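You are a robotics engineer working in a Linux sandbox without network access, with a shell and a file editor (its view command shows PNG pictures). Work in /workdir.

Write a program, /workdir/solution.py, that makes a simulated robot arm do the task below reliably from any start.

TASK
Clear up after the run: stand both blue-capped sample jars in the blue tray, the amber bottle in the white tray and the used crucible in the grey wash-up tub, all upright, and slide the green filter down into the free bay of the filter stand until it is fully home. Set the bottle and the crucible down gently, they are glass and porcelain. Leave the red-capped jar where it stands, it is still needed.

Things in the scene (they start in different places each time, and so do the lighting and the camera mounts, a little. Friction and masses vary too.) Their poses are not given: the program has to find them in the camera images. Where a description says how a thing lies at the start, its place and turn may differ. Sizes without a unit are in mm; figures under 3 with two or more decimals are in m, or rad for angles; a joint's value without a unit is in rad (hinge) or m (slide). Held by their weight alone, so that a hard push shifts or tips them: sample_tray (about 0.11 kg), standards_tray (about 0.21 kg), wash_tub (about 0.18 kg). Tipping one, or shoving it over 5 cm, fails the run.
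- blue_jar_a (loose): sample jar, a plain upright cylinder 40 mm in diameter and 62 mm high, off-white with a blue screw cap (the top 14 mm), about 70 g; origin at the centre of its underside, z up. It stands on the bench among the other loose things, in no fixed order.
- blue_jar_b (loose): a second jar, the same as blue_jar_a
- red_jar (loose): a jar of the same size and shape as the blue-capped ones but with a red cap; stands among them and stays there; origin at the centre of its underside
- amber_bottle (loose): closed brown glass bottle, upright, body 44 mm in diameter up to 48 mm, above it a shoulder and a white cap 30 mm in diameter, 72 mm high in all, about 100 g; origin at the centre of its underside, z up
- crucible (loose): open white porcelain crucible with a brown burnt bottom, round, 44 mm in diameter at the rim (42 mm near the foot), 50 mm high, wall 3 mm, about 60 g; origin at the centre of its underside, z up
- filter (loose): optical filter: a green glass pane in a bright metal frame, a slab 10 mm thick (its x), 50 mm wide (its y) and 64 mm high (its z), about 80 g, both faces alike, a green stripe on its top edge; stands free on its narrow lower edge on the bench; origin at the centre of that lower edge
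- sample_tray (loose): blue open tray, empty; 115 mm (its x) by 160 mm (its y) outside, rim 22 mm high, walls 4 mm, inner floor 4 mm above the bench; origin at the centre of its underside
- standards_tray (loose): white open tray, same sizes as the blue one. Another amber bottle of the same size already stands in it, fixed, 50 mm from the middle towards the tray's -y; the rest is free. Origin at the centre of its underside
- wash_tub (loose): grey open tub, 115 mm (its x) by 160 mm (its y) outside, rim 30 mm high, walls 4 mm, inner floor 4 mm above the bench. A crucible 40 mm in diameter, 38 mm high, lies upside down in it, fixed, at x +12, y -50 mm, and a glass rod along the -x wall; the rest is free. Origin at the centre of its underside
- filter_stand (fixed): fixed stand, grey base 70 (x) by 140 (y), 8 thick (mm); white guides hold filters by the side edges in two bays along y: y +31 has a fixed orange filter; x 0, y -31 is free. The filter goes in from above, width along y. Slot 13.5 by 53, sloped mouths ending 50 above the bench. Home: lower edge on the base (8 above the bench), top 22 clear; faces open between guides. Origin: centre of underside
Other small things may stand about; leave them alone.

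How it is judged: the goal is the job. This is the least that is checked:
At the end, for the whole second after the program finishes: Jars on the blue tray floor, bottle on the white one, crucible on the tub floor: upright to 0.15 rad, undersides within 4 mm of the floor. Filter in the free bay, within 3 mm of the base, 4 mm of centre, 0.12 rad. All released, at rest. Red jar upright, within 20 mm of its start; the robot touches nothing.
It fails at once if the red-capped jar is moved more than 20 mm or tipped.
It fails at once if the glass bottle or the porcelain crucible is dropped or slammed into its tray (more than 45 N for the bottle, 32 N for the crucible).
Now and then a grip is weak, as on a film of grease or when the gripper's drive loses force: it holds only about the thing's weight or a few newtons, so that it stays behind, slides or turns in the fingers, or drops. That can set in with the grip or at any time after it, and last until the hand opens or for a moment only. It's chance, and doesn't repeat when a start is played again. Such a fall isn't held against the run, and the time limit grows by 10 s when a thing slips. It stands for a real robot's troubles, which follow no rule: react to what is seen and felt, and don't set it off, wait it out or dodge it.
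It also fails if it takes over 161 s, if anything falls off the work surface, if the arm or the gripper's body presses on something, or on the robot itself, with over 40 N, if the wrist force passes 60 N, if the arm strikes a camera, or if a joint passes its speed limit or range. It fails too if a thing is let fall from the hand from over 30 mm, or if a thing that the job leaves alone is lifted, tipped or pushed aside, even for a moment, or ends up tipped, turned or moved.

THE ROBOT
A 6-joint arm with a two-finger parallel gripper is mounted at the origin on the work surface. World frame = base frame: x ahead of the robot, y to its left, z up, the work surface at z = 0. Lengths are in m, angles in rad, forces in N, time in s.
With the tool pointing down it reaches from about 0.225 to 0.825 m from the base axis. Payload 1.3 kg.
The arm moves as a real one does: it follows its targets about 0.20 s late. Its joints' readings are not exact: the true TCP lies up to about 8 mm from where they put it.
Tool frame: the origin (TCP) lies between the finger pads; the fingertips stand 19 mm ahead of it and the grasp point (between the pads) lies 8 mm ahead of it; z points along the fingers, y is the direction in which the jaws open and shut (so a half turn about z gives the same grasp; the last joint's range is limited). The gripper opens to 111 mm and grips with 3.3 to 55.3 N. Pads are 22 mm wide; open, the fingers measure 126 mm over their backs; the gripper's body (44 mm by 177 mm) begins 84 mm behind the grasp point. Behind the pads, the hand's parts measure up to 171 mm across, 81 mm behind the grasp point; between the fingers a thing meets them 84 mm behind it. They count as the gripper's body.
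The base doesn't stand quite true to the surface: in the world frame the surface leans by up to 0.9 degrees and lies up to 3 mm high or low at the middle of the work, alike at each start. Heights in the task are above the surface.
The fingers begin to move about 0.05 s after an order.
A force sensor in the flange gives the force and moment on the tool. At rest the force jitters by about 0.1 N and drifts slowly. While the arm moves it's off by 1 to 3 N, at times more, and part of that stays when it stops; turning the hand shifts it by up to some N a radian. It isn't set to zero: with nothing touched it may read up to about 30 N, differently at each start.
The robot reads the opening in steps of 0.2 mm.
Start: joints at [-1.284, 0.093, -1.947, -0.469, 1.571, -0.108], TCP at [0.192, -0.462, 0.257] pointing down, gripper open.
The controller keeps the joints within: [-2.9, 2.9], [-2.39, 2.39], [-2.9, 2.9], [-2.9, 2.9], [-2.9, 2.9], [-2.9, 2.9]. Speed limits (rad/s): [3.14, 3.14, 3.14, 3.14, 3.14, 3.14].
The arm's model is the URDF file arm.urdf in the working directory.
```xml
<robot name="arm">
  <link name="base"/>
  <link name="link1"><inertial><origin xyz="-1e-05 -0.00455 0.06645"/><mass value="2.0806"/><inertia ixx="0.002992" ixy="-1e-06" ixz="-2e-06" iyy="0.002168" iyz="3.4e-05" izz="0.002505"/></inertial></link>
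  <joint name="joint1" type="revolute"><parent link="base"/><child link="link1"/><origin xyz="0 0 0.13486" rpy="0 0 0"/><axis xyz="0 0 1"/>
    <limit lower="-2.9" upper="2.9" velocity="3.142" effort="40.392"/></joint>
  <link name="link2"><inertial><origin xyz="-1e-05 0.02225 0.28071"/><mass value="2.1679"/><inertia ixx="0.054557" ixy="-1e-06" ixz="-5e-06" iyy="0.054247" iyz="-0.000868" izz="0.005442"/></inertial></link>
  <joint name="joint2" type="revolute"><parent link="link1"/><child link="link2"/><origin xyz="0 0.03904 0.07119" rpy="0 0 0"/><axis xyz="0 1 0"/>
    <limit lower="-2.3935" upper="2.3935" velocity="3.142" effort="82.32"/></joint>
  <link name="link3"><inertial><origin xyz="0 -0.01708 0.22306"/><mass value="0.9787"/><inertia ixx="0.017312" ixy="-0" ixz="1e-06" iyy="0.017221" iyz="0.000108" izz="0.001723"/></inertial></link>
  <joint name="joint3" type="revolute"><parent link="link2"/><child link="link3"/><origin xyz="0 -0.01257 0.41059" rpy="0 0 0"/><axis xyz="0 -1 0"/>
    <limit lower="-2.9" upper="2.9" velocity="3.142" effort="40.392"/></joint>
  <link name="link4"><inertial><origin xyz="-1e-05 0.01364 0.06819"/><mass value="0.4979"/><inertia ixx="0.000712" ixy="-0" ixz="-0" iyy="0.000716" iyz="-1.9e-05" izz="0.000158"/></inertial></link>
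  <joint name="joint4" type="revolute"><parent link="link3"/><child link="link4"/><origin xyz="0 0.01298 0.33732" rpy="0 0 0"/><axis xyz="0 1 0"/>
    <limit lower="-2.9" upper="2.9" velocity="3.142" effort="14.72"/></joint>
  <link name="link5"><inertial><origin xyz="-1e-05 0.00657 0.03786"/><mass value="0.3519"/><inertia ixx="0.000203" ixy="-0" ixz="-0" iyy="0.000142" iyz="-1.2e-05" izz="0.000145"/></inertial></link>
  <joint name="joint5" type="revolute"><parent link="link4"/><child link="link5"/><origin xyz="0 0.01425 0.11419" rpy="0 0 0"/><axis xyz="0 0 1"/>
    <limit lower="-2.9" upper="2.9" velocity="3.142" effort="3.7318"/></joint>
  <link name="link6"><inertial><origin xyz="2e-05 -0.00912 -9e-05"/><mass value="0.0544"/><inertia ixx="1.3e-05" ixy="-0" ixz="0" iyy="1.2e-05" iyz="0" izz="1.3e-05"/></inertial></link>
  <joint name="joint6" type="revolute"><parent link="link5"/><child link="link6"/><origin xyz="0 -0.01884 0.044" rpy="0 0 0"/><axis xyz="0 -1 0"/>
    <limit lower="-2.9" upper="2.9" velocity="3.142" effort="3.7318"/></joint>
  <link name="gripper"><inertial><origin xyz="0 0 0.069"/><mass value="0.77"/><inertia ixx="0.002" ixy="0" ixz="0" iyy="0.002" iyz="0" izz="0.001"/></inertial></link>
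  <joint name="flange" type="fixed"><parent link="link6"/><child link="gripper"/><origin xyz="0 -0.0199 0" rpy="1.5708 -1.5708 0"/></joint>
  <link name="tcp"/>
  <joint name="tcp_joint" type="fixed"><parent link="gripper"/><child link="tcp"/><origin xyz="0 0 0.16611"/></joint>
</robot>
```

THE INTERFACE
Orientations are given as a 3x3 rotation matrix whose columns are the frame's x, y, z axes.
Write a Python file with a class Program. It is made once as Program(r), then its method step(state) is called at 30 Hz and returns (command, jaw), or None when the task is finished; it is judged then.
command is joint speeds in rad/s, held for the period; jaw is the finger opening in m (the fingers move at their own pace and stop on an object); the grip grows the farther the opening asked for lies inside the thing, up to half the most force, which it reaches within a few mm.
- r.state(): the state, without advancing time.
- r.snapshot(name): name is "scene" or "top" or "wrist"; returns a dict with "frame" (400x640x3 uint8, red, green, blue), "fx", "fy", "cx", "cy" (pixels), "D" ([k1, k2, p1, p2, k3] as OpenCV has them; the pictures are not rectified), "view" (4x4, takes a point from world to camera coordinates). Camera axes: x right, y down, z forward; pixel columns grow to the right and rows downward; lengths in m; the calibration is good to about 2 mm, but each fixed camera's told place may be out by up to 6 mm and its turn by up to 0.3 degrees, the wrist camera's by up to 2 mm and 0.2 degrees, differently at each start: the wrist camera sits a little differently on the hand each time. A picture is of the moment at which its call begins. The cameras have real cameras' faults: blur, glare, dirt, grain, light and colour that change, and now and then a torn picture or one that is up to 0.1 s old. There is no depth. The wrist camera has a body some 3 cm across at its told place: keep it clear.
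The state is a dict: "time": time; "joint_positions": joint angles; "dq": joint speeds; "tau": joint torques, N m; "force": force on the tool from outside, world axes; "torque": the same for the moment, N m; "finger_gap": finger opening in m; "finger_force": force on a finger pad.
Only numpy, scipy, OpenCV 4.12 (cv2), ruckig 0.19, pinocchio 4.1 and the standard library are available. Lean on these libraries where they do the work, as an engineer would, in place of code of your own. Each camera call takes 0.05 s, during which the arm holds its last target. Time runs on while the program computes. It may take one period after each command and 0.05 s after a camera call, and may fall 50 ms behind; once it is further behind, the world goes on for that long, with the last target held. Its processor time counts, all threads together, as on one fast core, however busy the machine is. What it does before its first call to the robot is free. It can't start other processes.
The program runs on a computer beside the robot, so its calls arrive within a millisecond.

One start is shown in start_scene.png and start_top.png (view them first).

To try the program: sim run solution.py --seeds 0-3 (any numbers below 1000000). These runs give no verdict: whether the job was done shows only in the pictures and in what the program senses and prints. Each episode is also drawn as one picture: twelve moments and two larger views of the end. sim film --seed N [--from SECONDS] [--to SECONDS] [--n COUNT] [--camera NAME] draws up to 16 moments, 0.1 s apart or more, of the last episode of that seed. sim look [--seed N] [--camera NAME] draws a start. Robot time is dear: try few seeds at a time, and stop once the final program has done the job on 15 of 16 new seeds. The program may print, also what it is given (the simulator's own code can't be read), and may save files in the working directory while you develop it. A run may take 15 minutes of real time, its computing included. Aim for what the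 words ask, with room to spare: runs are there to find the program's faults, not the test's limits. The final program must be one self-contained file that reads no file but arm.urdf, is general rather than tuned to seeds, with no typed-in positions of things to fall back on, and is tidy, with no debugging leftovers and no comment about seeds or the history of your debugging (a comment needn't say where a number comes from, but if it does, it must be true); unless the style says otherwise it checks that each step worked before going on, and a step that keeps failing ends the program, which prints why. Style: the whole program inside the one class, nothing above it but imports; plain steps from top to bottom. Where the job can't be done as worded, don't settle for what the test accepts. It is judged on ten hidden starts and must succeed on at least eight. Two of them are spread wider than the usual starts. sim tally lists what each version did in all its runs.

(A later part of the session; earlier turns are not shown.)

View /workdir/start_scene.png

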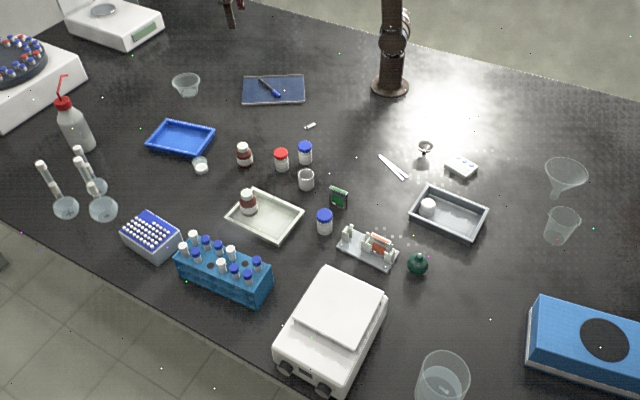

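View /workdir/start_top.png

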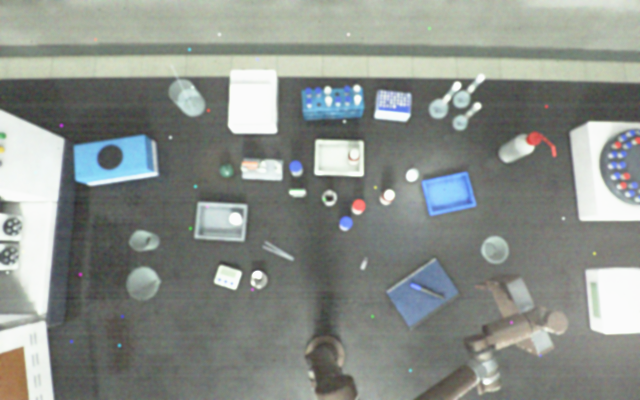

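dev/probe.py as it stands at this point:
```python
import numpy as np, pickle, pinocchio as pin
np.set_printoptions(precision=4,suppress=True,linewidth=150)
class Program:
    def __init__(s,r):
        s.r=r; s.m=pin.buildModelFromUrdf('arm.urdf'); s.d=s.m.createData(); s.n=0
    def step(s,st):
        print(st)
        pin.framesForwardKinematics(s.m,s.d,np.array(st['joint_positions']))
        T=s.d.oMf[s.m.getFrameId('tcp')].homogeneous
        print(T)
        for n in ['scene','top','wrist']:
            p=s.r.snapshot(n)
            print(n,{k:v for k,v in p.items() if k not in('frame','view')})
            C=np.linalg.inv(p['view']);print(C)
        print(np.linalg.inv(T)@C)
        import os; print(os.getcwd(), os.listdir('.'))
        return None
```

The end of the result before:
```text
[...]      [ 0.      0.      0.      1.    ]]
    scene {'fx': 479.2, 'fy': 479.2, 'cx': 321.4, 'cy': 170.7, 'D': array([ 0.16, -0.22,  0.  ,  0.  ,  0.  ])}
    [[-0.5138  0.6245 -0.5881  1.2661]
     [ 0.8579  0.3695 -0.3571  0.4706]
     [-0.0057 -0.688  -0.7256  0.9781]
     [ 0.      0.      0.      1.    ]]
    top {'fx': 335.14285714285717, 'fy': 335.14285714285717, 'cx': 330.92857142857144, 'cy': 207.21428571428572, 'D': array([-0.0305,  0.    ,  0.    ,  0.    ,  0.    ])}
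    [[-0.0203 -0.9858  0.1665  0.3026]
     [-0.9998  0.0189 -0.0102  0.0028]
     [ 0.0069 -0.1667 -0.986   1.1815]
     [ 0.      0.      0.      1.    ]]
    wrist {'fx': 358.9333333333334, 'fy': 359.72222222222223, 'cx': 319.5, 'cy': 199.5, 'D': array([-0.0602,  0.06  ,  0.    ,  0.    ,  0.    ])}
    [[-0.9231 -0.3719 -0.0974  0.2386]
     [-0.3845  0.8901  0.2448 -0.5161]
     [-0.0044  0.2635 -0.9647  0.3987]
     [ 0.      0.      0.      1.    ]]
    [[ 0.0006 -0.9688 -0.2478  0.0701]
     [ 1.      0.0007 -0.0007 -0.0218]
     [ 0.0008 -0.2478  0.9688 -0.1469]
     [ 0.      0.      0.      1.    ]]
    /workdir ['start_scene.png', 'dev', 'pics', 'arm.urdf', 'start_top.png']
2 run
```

```bash
cd /workdir; cat > dev/probe.py <<'E'
import numpy as np, pickle, pinocchio as pin, ruckig, time, os
np.set_printoptions(precision=4,suppress=True,linewidth=150)
class Program:
    def __init__(s,r):
        s.r=r; s.m=pin.buildModelFromUrdf('arm.urdf'); s.d=s.m.createData(); s.f=s.m.getFrameId('tcp'); s.g=s.run(); s.jaw=0.111; s.log=[]; s.pics=[]
    def fk(s,q):
        pin.framesForwardKinematics(s.m,s.d,np.array(q)); return s.d.oMf[s.f].homogeneous.copy()
    def ik(s,p,yaw,q):
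        R=np.array([[np.cos(yaw),np.sin(yaw),0],[np.sin(yaw),-np.cos(yaw),0],[0,0,-1]]); q=q.copy()
        for i in range(100):
            T=s.fk(q); e=np.r_[p-T[:3,3],pin.log3(R@T[:3,:3].T)]
            if np.abs(e).max()<1e-6: break
            J=pin.computeFrameJacobian(s.m,s.d,q,s.f,pin.LOCAL_WORLD_ALIGNED)
            dq=np.linalg.solve(J,e); q+=dq*min(1,0.2/np.abs(dq).max())
        return q
    def move(s,p,yaw):
        q1=s.ik(np.array(p),yaw,s.q)
        i=ruckig.InputParameter(6); i.current_position=s.q; i.target_position=q1; i.max_velocity=[1.2]*6; i.max_acceleration=[2.5]*6; i.max_jerk=[15]*6
        t=ruckig.Trajectory(6); ruckig.Ruckig(6).calculate(i,t)
        for k in range(1,int(t.duration*30)+2):
            q=np.array(t.at_time(min(k/30,t.duration))[0]); v=(q-s.q)*30; s.q=q; yield v
        for k in range(20): yield np.zeros(6)
        print(s.st['time'],s.st['joint_positions']-s.q, s.st['force'])
    def snap(s,n):
        p=s.r.snapshot(n); p['name']=n; p['T']=s.fk(s.r.state()['joint_positions']); p['q']=s.r.state()['joint_positions']; p['gap']=s.st['finger_gap']; s.pics.append(p)
    def run(s):
        s.q=s.st['joint_positions'].copy()
        s.snap('top'); s.snap('scene')
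        for az in [-0.7,-0.25,0.2,0.65]:
            yield from s.move([0.58*np.cos(az),0.58*np.sin(az),0.30],az)
            s.snap('wrist')
        for k,az in enumerate([0.55,0.15,-0.25,-0.65]):
            s.jaw=[0.111,0.07,0.03,0.0][k]
            yield from s.move([0.58*np.cos(az),0.58*np.sin(az),0.16],az)
            s.snap('wrist')
        pickle.dump((s.pics,s.log),open('dev/data/p%d.pkl'%len(os.listdir('dev/data')),'wb'))
    def step(s,st):
        s.st=st
        v=next(s.g,None)
        if v is None: return None
        s.log.append((st,s.q.copy()))
        return v,s.jaw
E
sim run dev/probe.py --seeds 0-3; ls dev/data
cat > dev/show.py <<'E'
import sys,pickle,cv2,numpy as np
pics=pickle.load(open(sys.argv[1],'rb'))[0]
idx=eval(sys.argv[2]); ims=[pics[i]['frame'][:,:,::-1] for i in idx]
while len(ims)%2: ims.append(ims[0]*0)
cv2.imwrite(sys.argv[3],np.vstack([np.hstack(ims[i:i+2]) for i in range(0,len(ims),2)]))
E
python dev/show.py dev/data/p0.pkl 'range(2,10)' dev/a.png;python dev/show.py dev/data/p2.pkl 'range(2,10)' dev/b.png
```

```text
seed 0: ran (15.33 s)
  peaks (forces smoothed over 0.04 s; joint_speed as a share of its limit): {'wrist_N': 2.75, 'joint_speed': 0.27}
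  printed:
    1.8667 [ 0.0001 -0.0001  0.0066 -0.0094 -0.0016 -0.0002] [ 0.0027  4.8282 -7.9183]
    3.6167 [-0.0026  0.      0.007  -0.0095 -0.002  -0.0001] [-3.2929  2.9655 -8.1622]
    5.3667 [-0.0047  0.      0.007  -0.0094 -0.0017 -0.0001] [-4.1271  1.4106 -7.2278]
    7.1167 [-0.0048  0.      0.007  -0.0094 -0.0021  0.0001] [-4.935  -0.7721 -7.2345]
    8.8333 [ 0.0008 -0.0002  0.0072 -0.0096 -0.0024  0.0001] [-4.5677 -0.8425 -7.4626]
    10.55 [ 0.0014 -0.      0.0068 -0.0097 -0.0019  0.0001] [-3.7823  1.9624 -7.4292]
    12.2667 [ 0.0014 -0.      0.0068 -0.0097 -0.0019  0.0001] [-2.5663  3.1431 -8.1543]
    13.9833 [ 0.0017  0.      0.0068 -0.0097 -0.0019  0.0001] [-0.646   4.6639 -7.1625]
seed 1: ran (15.33 s)
  peaks (forces smoothed over 0.04 s; joint_speed as a share of its limit): {'wrist_N': 2.75, 'joint_speed': 0.27}
  printed:
    1.8667 [ 0.0002 -0.0001  0.0066 -0.0094 -0.0016 -0.0002] [ 1.088  -2.4425 -1.5403]
    3.6167 [-0.0026  0.      0.007  -0.0095 -0.002  -0.0001] [ 2.8527 -0.6113 -2.3532]
    5.3667 [-0.0047  0.      0.007  -0.0094 -0.0017 -0.0002] [ 1.6023  0.8891 -1.0424]
    7.1167 [-0.0048  0.      0.007  -0.0094 -0.0022 -0.    ] [-0.2663  2.3191 -1.2971]
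    8.8333 [ 0.0008 -0.0002  0.0072 -0.0096 -0.0024 -0.    ] [ 0.3891  2.0039 -0.9832]
    10.55 [ 0.0014 -0.      0.0068 -0.0097 -0.0019  0.0001] [ 2.5965  0.7841 -1.5796]
    12.2667 [ 0.0014 -0.      0.0068 -0.0097 -0.0019 -0.    ] [ 2.2069 -1.334  -1.9492]
    13.9833 [ 0.0017  0.      0.0068 -0.0097 -0.0019 -0.    ] [ 2.279  -1.9165 -2.0655]
seed 2: ran (15.33 s)
  peaks (forces smoothed over 0.04 s; joint_speed as a share of its limit): {'wrist_N': 2.75, 'joint_speed': 0.27}
  printed:
    1.8667 [ 0.0001 -0.0001  0.0066 -0.0094 -0.0016 -0.0002] [-0.3882 -1.5578 -6.9105]
    3.6167 [-0.0026  0.      0.007  -0.0095 -0.002  -0.0001] [ 0.3418 -1.0067 -5.2959]
    5.3667 [-0.0047  0.      0.007  -0.0094 -0.0017 -0.0002] [-1.3643  0.9626 -6.1316]
    7.1167 [-0.0048  0.      0.007  -0.0094 -0.0022  0.    ] [-1.2178  0.4895 -6.0723]
    8.8333 [ 0.0008 -0.0002  0.0072 -0.0096 -0.0024  0.    ] [-0.6087 -0.5545 -6.0045]
    10.55 [ 0.0013 -0.      0.0068 -0.0097 -0.0019  0.0001] [-0.4623  0.0863 -6.9831]
    12.2667 [ 0.0013 -0.      0.0068 -0.0097 -0.0019  0.    ] [ 0.6747 -0.5262 -6.0266]
    13.9833 [ 0.0017  0.      0.0068 -0.0097 -0.0019  0.    ] [ 0.8446 -0.4691 -7.0055]
seed 3: ran (15.33 s)
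  peaks (forces smoothed over 0.04 s; joint_speed as a share of its limit): {'wrist_N': 2.75, 'joint_speed': 0.27}
  printed:
    1.8667 [ 0.0001 -0.0001  0.0066 -0.0094 -0.0016 -0.0002] [ 1.0159 -0.0883  0.0312]
    3.6167 [-0.0026  0.      0.007  -0.0095 -0.002  -0.0001] [ 0.848   0.3345 -0.4514]
    5.3667 [-0.0047  0.      0.007  -0.0094 -0.0018 -0.0002] [0.9399 0.3444 0.3398]
    7.1167 [-0.0048  0.      0.007  -0.0094 -0.002  -0.    ] [ 0.5101 -0.6345 -0.2581]
    8.8333 [ 0.0008 -0.0002  0.0072 -0.0096 -0.0024 -0.    ] [0.0702 0.4387 0.4141]
    10.55 [ 0.0014 -0.      0.0068 -0.0097 -0.0019  0.0003] [ 0.1209  0.3851 -0.2318]
    12.2667 [ 0.0014 -0.      0.0068 -0.0097 -0.0019  0.0002] [ 0.9755  0.5785 -0.0953]
    13.9833 [ 0.0017  0.      0.0068 -0.0097 -0.0021 -0.    ] [1.2945 0.871  0.2293]
seed 0 drawn, picture: /workdir/pics/film_6_0.png
seed 1 drawn, picture: /workdir/pics/film_6_1.png
seed 2 drawn, picture: /workdir/pics/film_6_2.png
seed 3 drawn, picture: /workdir/pics/film_6_3.png
4 run
p0.pkl
p1.pkl
p2.pkl
p3.pkl
```

View /workdir/dev/a.png

View /workdir/dev/b.png

View /workdir/pics/film_6_0.png

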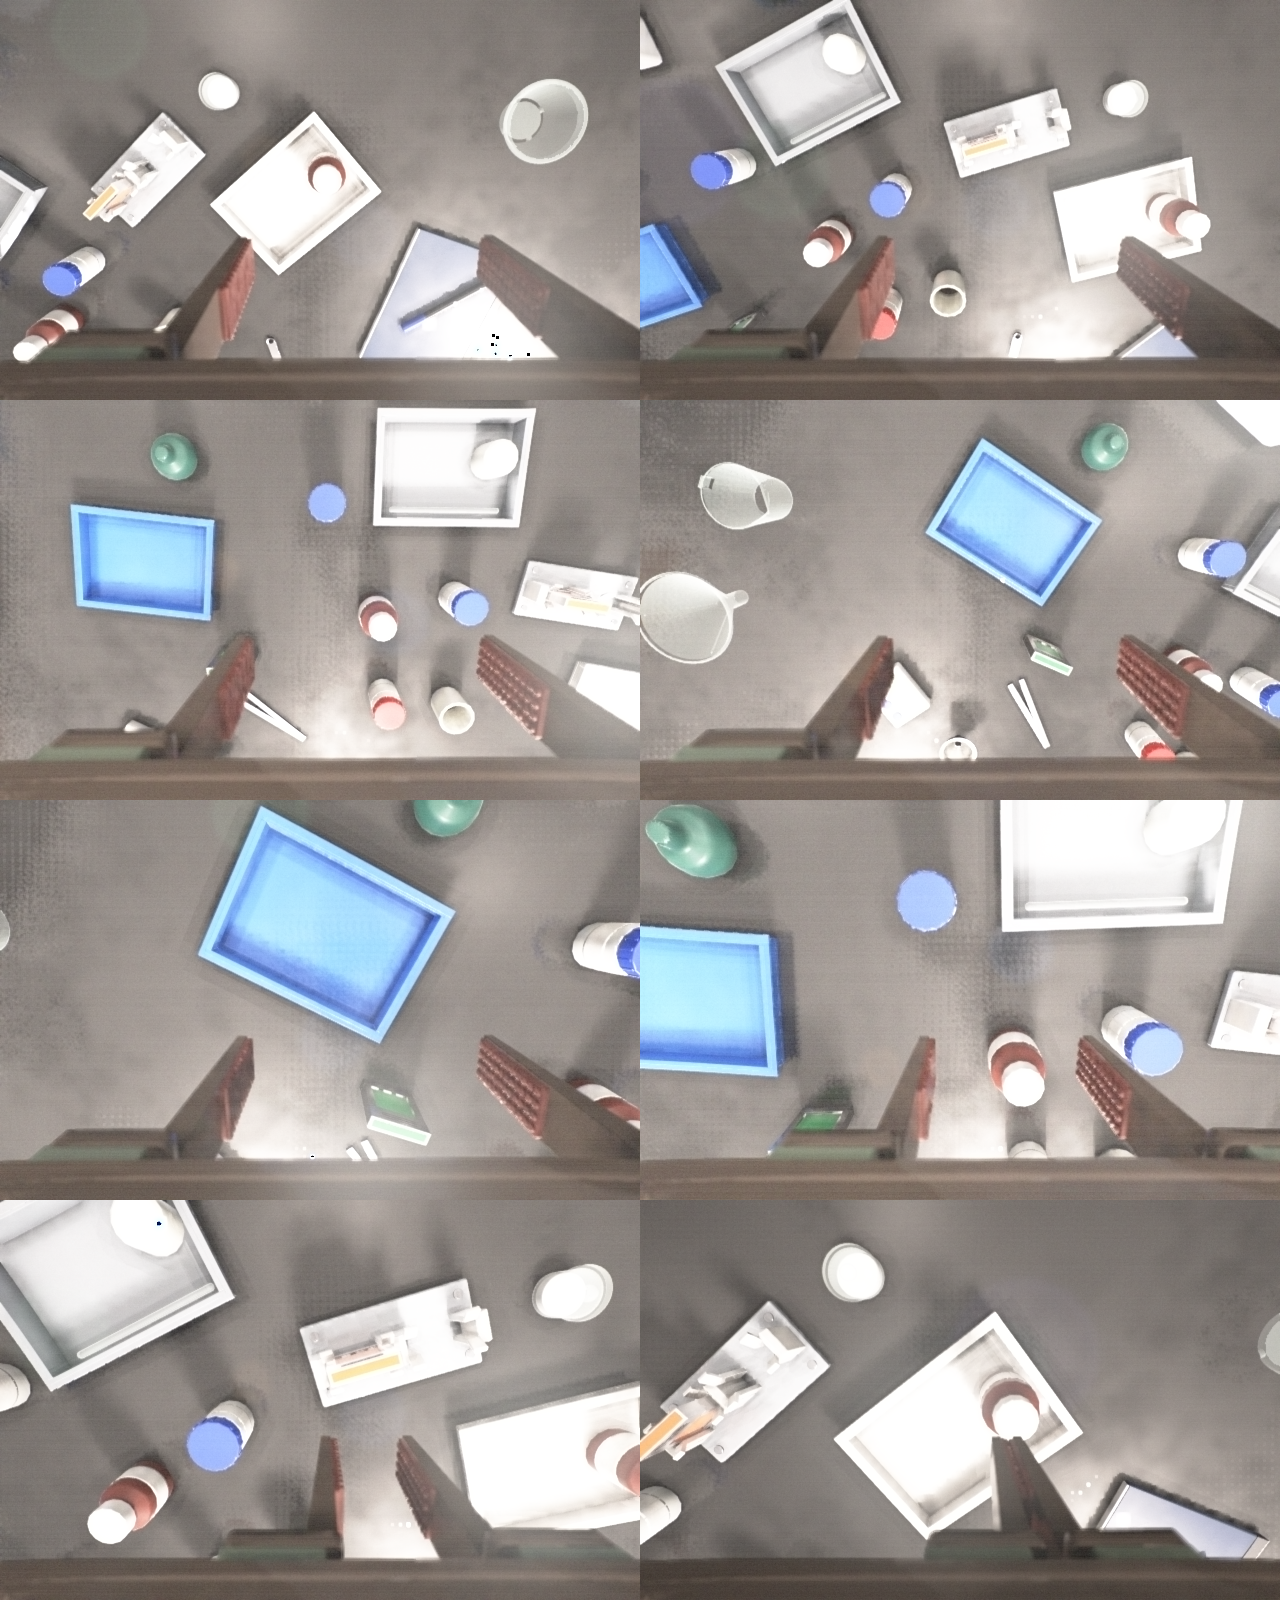

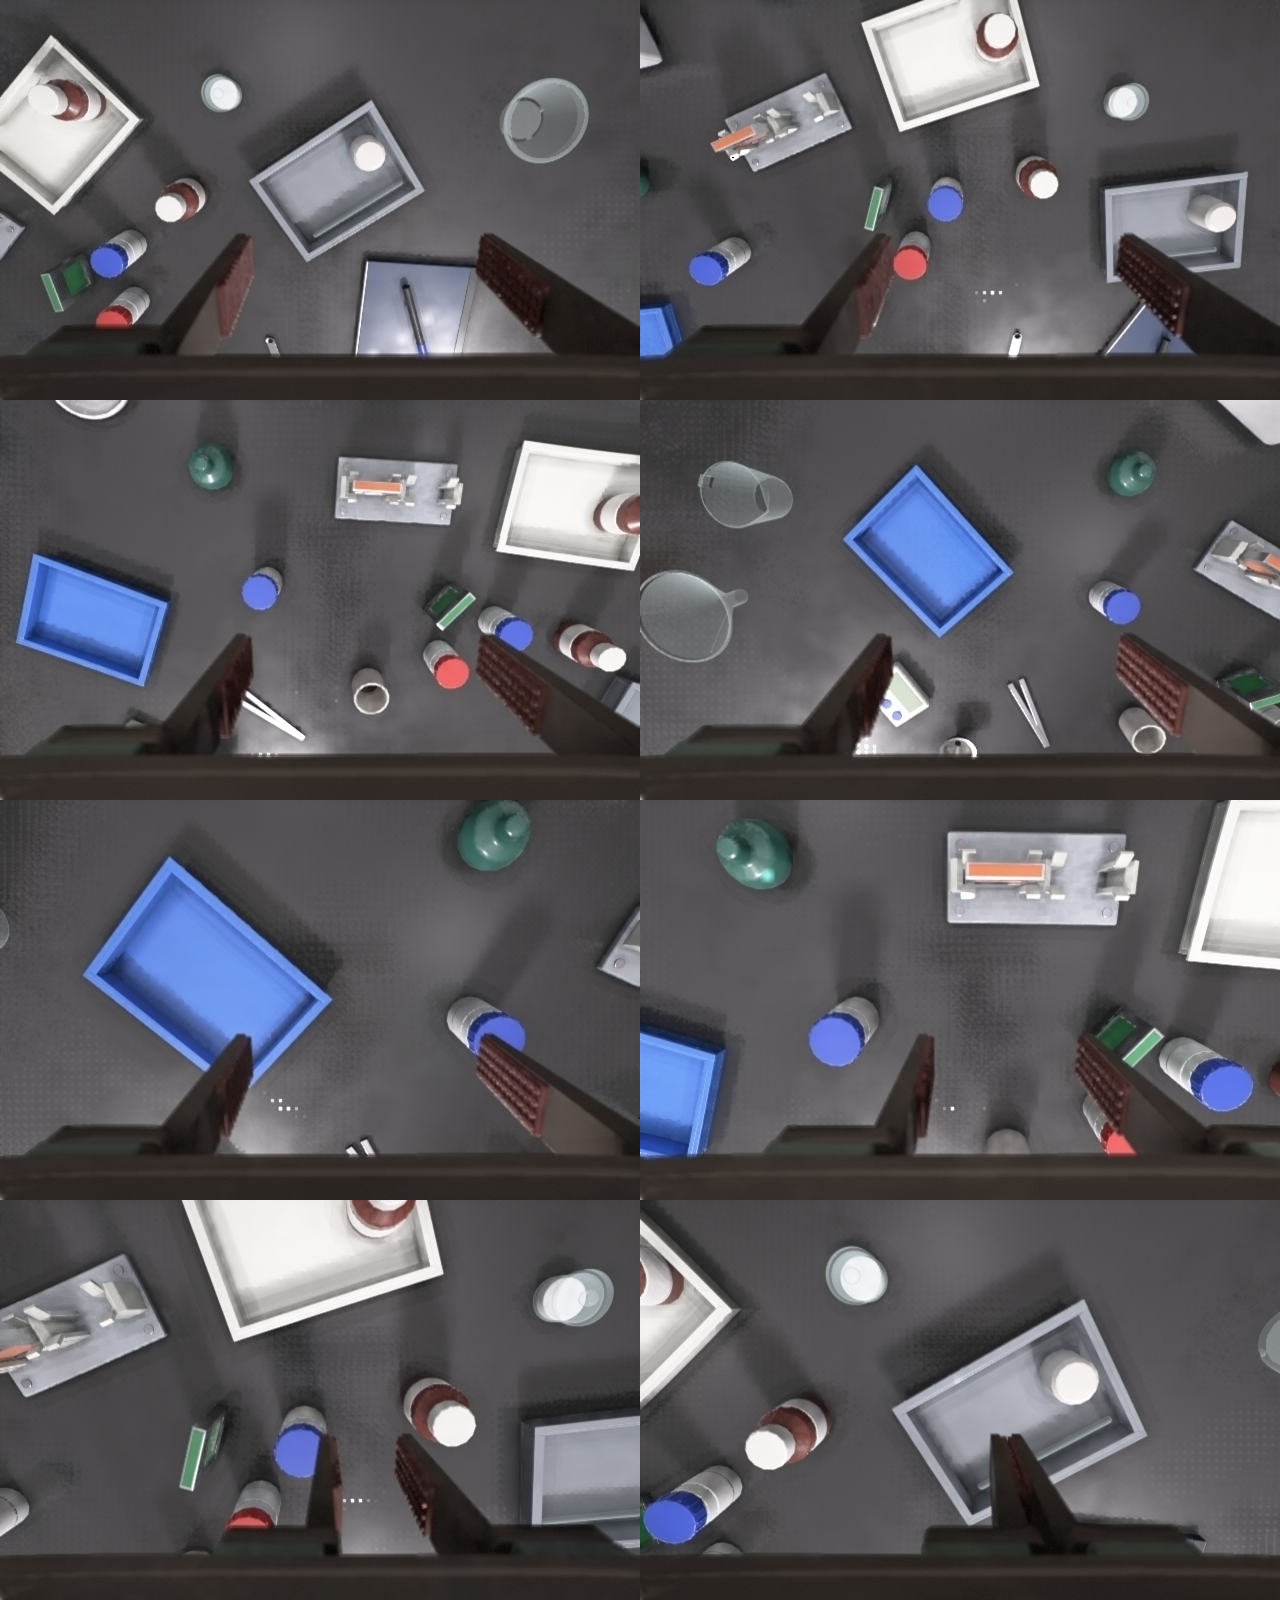

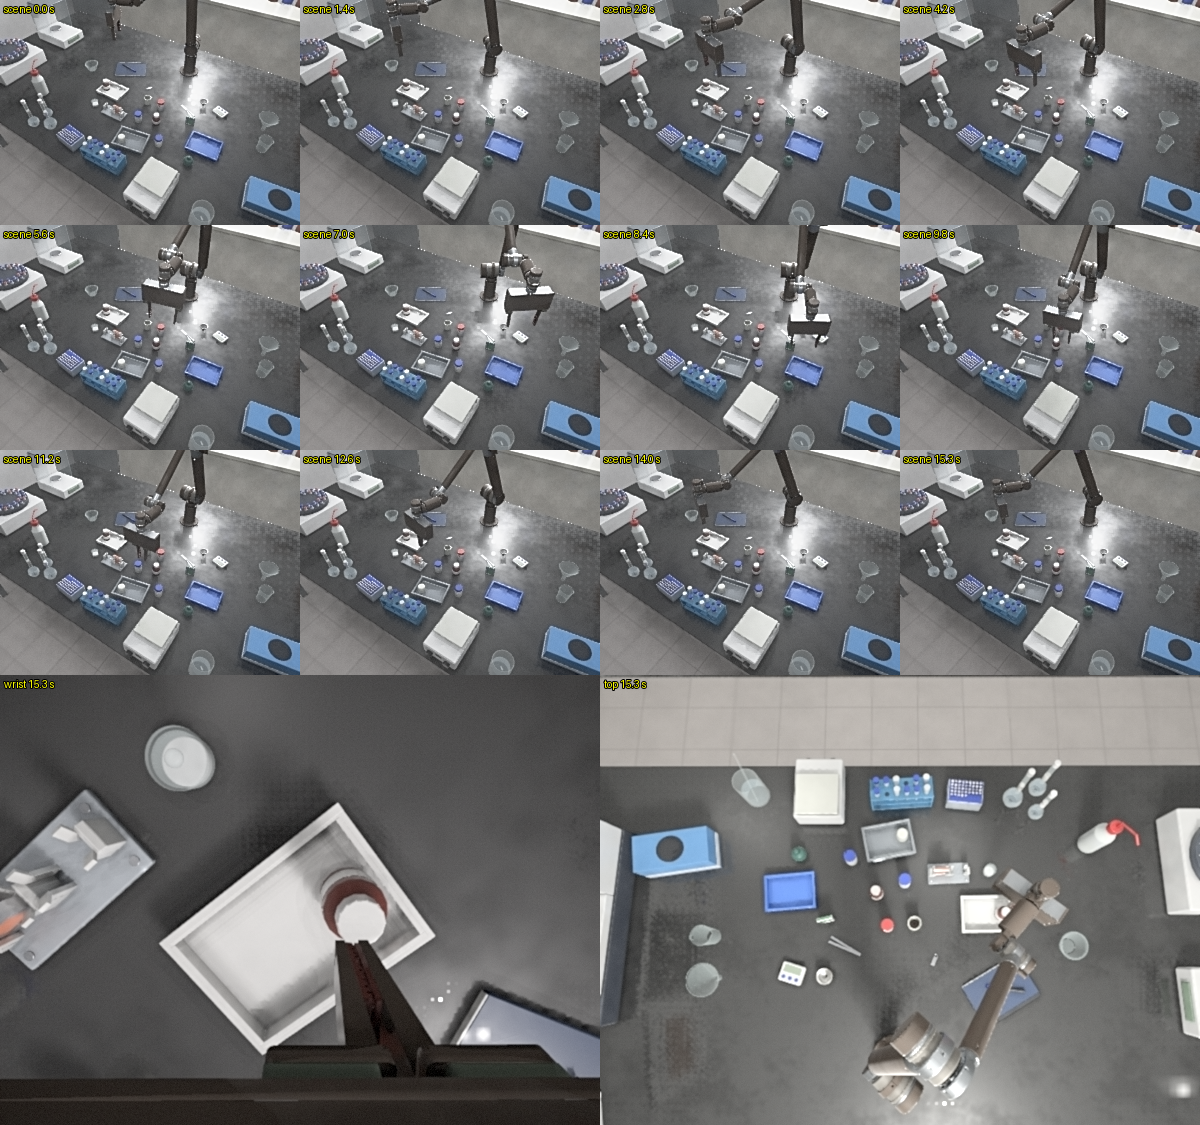

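```bash
cd /workdir; cat > dev/t1.py <<'E'
import pickle,numpy as np,cv2
np.set_printoptions(precision=4,suppress=True,linewidth=170)
pics,log=pickle.load(open('dev/data/p0.pkl','rb'))
for st,q in log[:112:2]: print('%.2f'%st['time'],q[[0,1,2,3]],st['joint_positions']-q,st['force'].round(1))
for p in pics[2:]: print((np.linalg.inv(p['T'])@np.linalg.inv(p['view']))[:3,3],p['gap'])
def ortho(p,z,res=0.001):
    X,Y=np.meshgrid(np.arange(0.85,0.25,-res),np.arange(0.6,-0.6,-res),indexing='ij')
    P=np.stack([X,Y,X*0+z],-1)@p['view'][:3,:3].T+p['view'][:3,3]
    x=P[...,:2]/P[...,2:]; r=(x**2).sum(-1,keepdims=True); x=x*(1+p['D'][0]*r+p['D'][1]*r*r)
    return cv2.remap(p['frame'],(x[...,0]*p['fx']+p['cx']).astype('f4'),(x[...,1]*p['fy']+p['cy']).astype('f4'),cv2.INTER_LINEAR)
out=[]
for k in (0,1,2):
    pics,log=pickle.load(open('dev/data/p%d.pkl'%k,'rb'))
    out.append(ortho(pics[0],0.022)[:,:,::-1])
cv2.imwrite('dev/a.png',np.vstack(out))
pics,log=pickle.load(open('dev/data/p2.pkl','rb'))
f=pics[7]['frame'][10:150,290:530,::-1]; g=pics[8]['frame'][40:210,0:240,::-1];h=pics[7]['frame'][180:320,400:640,::-1]
cv2.imwrite('dev/b.png',cv2.resize(np.vstack([f,g,h]),None,fx=4,fy=4,interpolation=cv2.INTER_CUBIC))
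E
python dev/t1.py
```

View /workdir/dev/a.png

View /workdir/dev/b.png

```text
0.00 [-1.2842  0.0929 -1.954  -0.4595] [-0.0001 -0.0001 -0.0001 -0.0001  0.     -0.0001] [ 2.7  4.3 -7.1]
0.17 [-1.2818  0.0953 -1.9516 -0.4571] [-0.0025 -0.0025 -0.0025 -0.0025  0.0001 -0.001 ] [ 2.8  4.2 -6.9]
0.23 [-1.2727  0.1033 -1.9425 -0.4488] [-0.0116 -0.0105 -0.0116 -0.0107  0.0003 -0.002 ] [ 2.4  4.1 -7.3]
0.30 [-1.2532  0.1145 -1.9235 -0.4368] [-0.031  -0.0217 -0.0306 -0.0228  0.0002 -0.003 ] [ 2.2  3.8 -7.1]
0.37 [-1.2227  0.1258 -1.8971 -0.4243] [-0.0605 -0.0327 -0.055  -0.0333 -0.0017 -0.0034] [ 1.8  5.  -7.8]
0.43 [-1.181   0.1372 -1.8679 -0.4119] [-0.0938 -0.0397 -0.0721 -0.0413 -0.0078 -0.003 ] [ 0.8  3.8 -7.1]
0.50 [-1.129   0.1486 -1.8384 -0.3994] [-0.1255 -0.0422 -0.0827 -0.0452 -0.0061 -0.0023] [ 1.8  4.2 -7.3]
0.57 [-1.0701  0.16   -1.8089 -0.3869] [-0.1564 -0.043  -0.0896 -0.047  -0.007  -0.0024] [ 1.1  5.2 -9.8]
0.63 [-1.009   0.1714 -1.7794 -0.3744] [-0.1794 -0.0436 -0.0936 -0.0481 -0.0072 -0.0025] [ 0.1  5.2 -8.5]
0.70 [-0.95    0.1828 -1.7499 -0.362 ] [-0.1918 -0.0439 -0.0957 -0.0488 -0.0067 -0.0025] [-0.5  3.6 -7.7]
0.77 [-0.8976  0.1942 -1.7204 -0.3495] [-0.1911 -0.0441 -0.0968 -0.0491 -0.006  -0.0026] [-1.6  4.  -5.1]
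0.83 [-0.8556  0.2056 -1.6911 -0.337 ] [-0.1771 -0.0441 -0.0973 -0.0493 -0.0058 -0.0026] [-1.3  3.4 -6.6]
0.90 [-0.8246  0.217  -1.6645 -0.3245] [-0.1527 -0.0442 -0.0947 -0.0493 -0.0036 -0.0026] [ 0.   3.4 -7.8]
0.97 [-0.8048  0.2281 -1.6452 -0.3125] [-0.1201 -0.044  -0.0849 -0.049   0.0029 -0.0026] [-1.1  3.2 -8.8]
1.03 [-0.7954  0.2363 -1.6358 -0.304 ] [-0.0796 -0.0409 -0.0661 -0.0453  0.0057 -0.0028] [ 0.6  5.4 -6.2]
1.10 [-0.7928  0.2389 -1.6333 -0.3015] [-0.0477 -0.0327 -0.0441 -0.0359  0.0077 -0.0066] [ 0.4  4.8 -7.7]
1.17 [-0.7927  0.239  -1.6331 -0.3013] [-0.0255 -0.0227 -0.0256 -0.0255  0.0037 -0.0065] [-0.   4.3 -7.8]
1.23 [-0.7927  0.239  -1.6331 -0.3013] [-0.0097 -0.0149 -0.0133 -0.018   0.0061 -0.0047] [ 0.1  4.2 -8.1]
1.30 [-0.7927  0.239  -1.6331 -0.3013] [-0.0037 -0.0093 -0.0054 -0.0138  0.0023 -0.0033] [-1.3  3.9 -7.1]
1.37 [-0.7927  0.239  -1.6331 -0.3013] [-0.0007 -0.0058 -0.0005 -0.0115  0.001  -0.0023] [-1.   5.4 -7.8]
1.43 [-0.7927  0.239  -1.6331 -0.3013] [ 0.0003 -0.0036  0.0024 -0.0103  0.0012 -0.0016] [-0.5  4.5 -7.7]
1.50 [-0.7927  0.239  -1.6331 -0.3013] [ 0.0002 -0.0022  0.0041 -0.0098  0.     -0.0012] [-0.5  4.9 -7.9]
1.57 [-0.7927  0.239  -1.6331 -0.3013] [ 0.0001 -0.0013  0.0052 -0.0095 -0.001  -0.0008] [-0.9  4.5 -7.7]
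1.63 [-0.7927  0.239  -1.6331 -0.3013] [ 0.0002 -0.0008  0.0058 -0.0094 -0.0012 -0.0006] [-0.4  4.5 -7.4]
1.70 [-0.7927  0.239  -1.6331 -0.3013] [ 0.0001 -0.0005  0.0062 -0.0094 -0.0014 -0.0005] [-0.3  4.6 -7.9]
1.77 [-0.7927  0.239  -1.6331 -0.3013] [ 0.0002 -0.0003  0.0064 -0.0094 -0.0014 -0.0003] [-0.1  4.8 -8.2]
1.83 [-0.7927  0.239  -1.6331 -0.3013] [ 0.0001 -0.0002  0.0066 -0.0094 -0.0016 -0.0002] [-0.1  4.6 -8.2]
1.95 [-0.792   0.239  -1.6331 -0.3013] [-0.0006 -0.0001  0.0067 -0.0094 -0.0016 -0.0001] [ 0.3  5.  -7.9]
2.02 [-0.7868  0.239  -1.6331 -0.3013] [-0.0058 -0.      0.0068 -0.0094 -0.0017 -0.0001] [-0.   5.1 -7.9]
2.08 [-0.7728  0.239  -1.6331 -0.3013] [-0.0197 -0.      0.0068 -0.0094 -0.0018 -0.0001] [-0.1  4.7 -8. ]
2.15 [-0.7478  0.239  -1.6331 -0.3013] [-0.0444 -0.      0.0068 -0.0094 -0.0018 -0.0001] [-0.2  5.3 -8.8]
2.22 [-0.7117  0.239  -1.6331 -0.3013] [-0.0798 -0.      0.0068 -0.0094 -0.0023  0.0001] [-1.3  4.5 -8.4]
2.28 [-0.6648  0.239  -1.6331 -0.3013] [-0.1141  0.0001  0.0069 -0.0093 -0.0105  0.0017] [ 0.   5.4 -7.4]
2.35 [-0.6102  0.239  -1.6331 -0.3013] [-0.1416 -0.      0.0068 -0.0092 -0.0094  0.003 ] [-0.9  3.6 -8.5]
2.42 [-0.5523  0.239  -1.6331 -0.3013] [-0.1666  0.0001  0.0069 -0.0094 -0.0125  0.003 ] [-1.8  2.8 -7.6]
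2.48 [-0.4957  0.239  -1.6331 -0.3013] [-0.181   0.0002  0.007  -0.0094 -0.0101  0.003 ] [-1.7  2.8 -8.7]
2.55 [-0.4446  0.239  -1.6331 -0.3013] [-0.1826  0.0002  0.0071 -0.0096 -0.0096  0.003 ] [-0.9  3.1 -7.6]
2.62 [-0.4033  0.239  -1.6331 -0.3013] [-0.171   0.0003  0.007  -0.0095 -0.0096  0.003 ] [-1.4  3.5 -7.9]
2.68 [-0.373   0.239  -1.6331 -0.3013] [-0.148   0.0001  0.0071 -0.0096 -0.005   0.0029] [-2.   2.9 -8.9]
2.75 [-0.3539  0.239  -1.6331 -0.3013] [-0.1154  0.0002  0.007  -0.0095  0.0024  0.003 ] [-0.8  4.9 -8.9]
2.82 [-0.3451  0.239  -1.6331 -0.3013] [-0.0751 -0.      0.0069 -0.0093  0.0062  0.0023] [-0.7  6.9 -7.2]
2.88 [-0.3428  0.239  -1.6331 -0.3013] [-0.0466 -0.      0.007  -0.0094  0.0044 -0.0007] [-1.8  3.1 -7.2]
2.95 [-0.3427  0.239  -1.6331 -0.3013] [-0.0238  0.0001  0.0068 -0.0092 -0.0009 -0.0007] [-2.4  3.5 -7. ]
3.02 [-0.3427  0.239  -1.6331 -0.3013] [-0.0093 -0.0001  0.007  -0.0095  0.0013 -0.001 ] [-3.   2.  -7.1]
3.08 [-0.3427  0.239  -1.6331 -0.3013] [-0.0037  0.0002  0.0069 -0.0094 -0.0012 -0.001 ] [-1.5  3.2 -7.8]
3.15 [-0.3427  0.239  -1.6331 -0.3013] [-0.0009  0.0001  0.0071 -0.0096 -0.0007 -0.0007] [-2.2  2.3 -8.3]
3.22 [-0.3427  0.239  -1.6331 -0.3013] [ 0.0001  0.0001  0.007  -0.0095 -0.0002 -0.0007] [-2.4  2.4 -7.1]
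3.28 [-0.3427  0.239  -1.6331 -0.3013] [-0.0001  0.0001  0.0069 -0.0094 -0.001  -0.0004] [-2.9  2.8 -7.2]
3.35 [-0.3427  0.239  -1.6331 -0.3013] [-0.0005  0.      0.007  -0.0095 -0.0018 -0.0004] [-3.   2.6 -7.1]
3.42 [-0.3427  0.239  -1.6331 -0.3013] [-0.0009  0.0001  0.0068 -0.0093 -0.0019 -0.0004] [-3.2  2.9 -7.8]
3.48 [-0.3427  0.239  -1.6331 -0.3013] [-0.0014 -0.      0.007  -0.0095 -0.0019 -0.0001] [-3.6  3.4 -7.1]
3.55 [-0.3427  0.239  -1.6331 -0.3013] [-0.0019  0.0001  0.0069 -0.0093 -0.002  -0.0001] [-3.3  3.4 -7.7]
3.62 [-0.3426  0.239  -1.6331 -0.3013] [-0.0027  0.      0.007  -0.0095 -0.002  -0.0001] [-3.3  3.  -8.2]
3.73 [-0.3402  0.239  -1.6331 -0.3013] [-0.0063  0.0001  0.0069 -0.0094 -0.002  -0.0001] [-2.7  3.4 -8.5]
3.80 [-0.3311  0.239  -1.6331 -0.3013] [-0.0162  0.      0.007  -0.0095 -0.002  -0.0001] [-2.8  2.9 -7.8]
3.87 [-0.3117  0.239  -1.6331 -0.3013] [-0.0353  0.0002  0.0069 -0.0094 -0.0067 -0.    ] [-2.7  2.8 -8.2]
[ 0.0701 -0.0218 -0.1469] 0.110942
[ 0.0701 -0.0222 -0.1469] 0.110942
[ 0.0701 -0.0239 -0.1468] 0.110942
[ 0.0701 -0.0228 -0.1469] 0.110942
[ 0.0702 -0.0219 -0.147 ] 0.110942
[ 0.0701 -0.0219 -0.1469] 0.07005700000000001
[ 0.0701 -0.0219 -0.1469] 0.030056
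[ 0.0702 -0.0218 -0.1469] 0.000442
```

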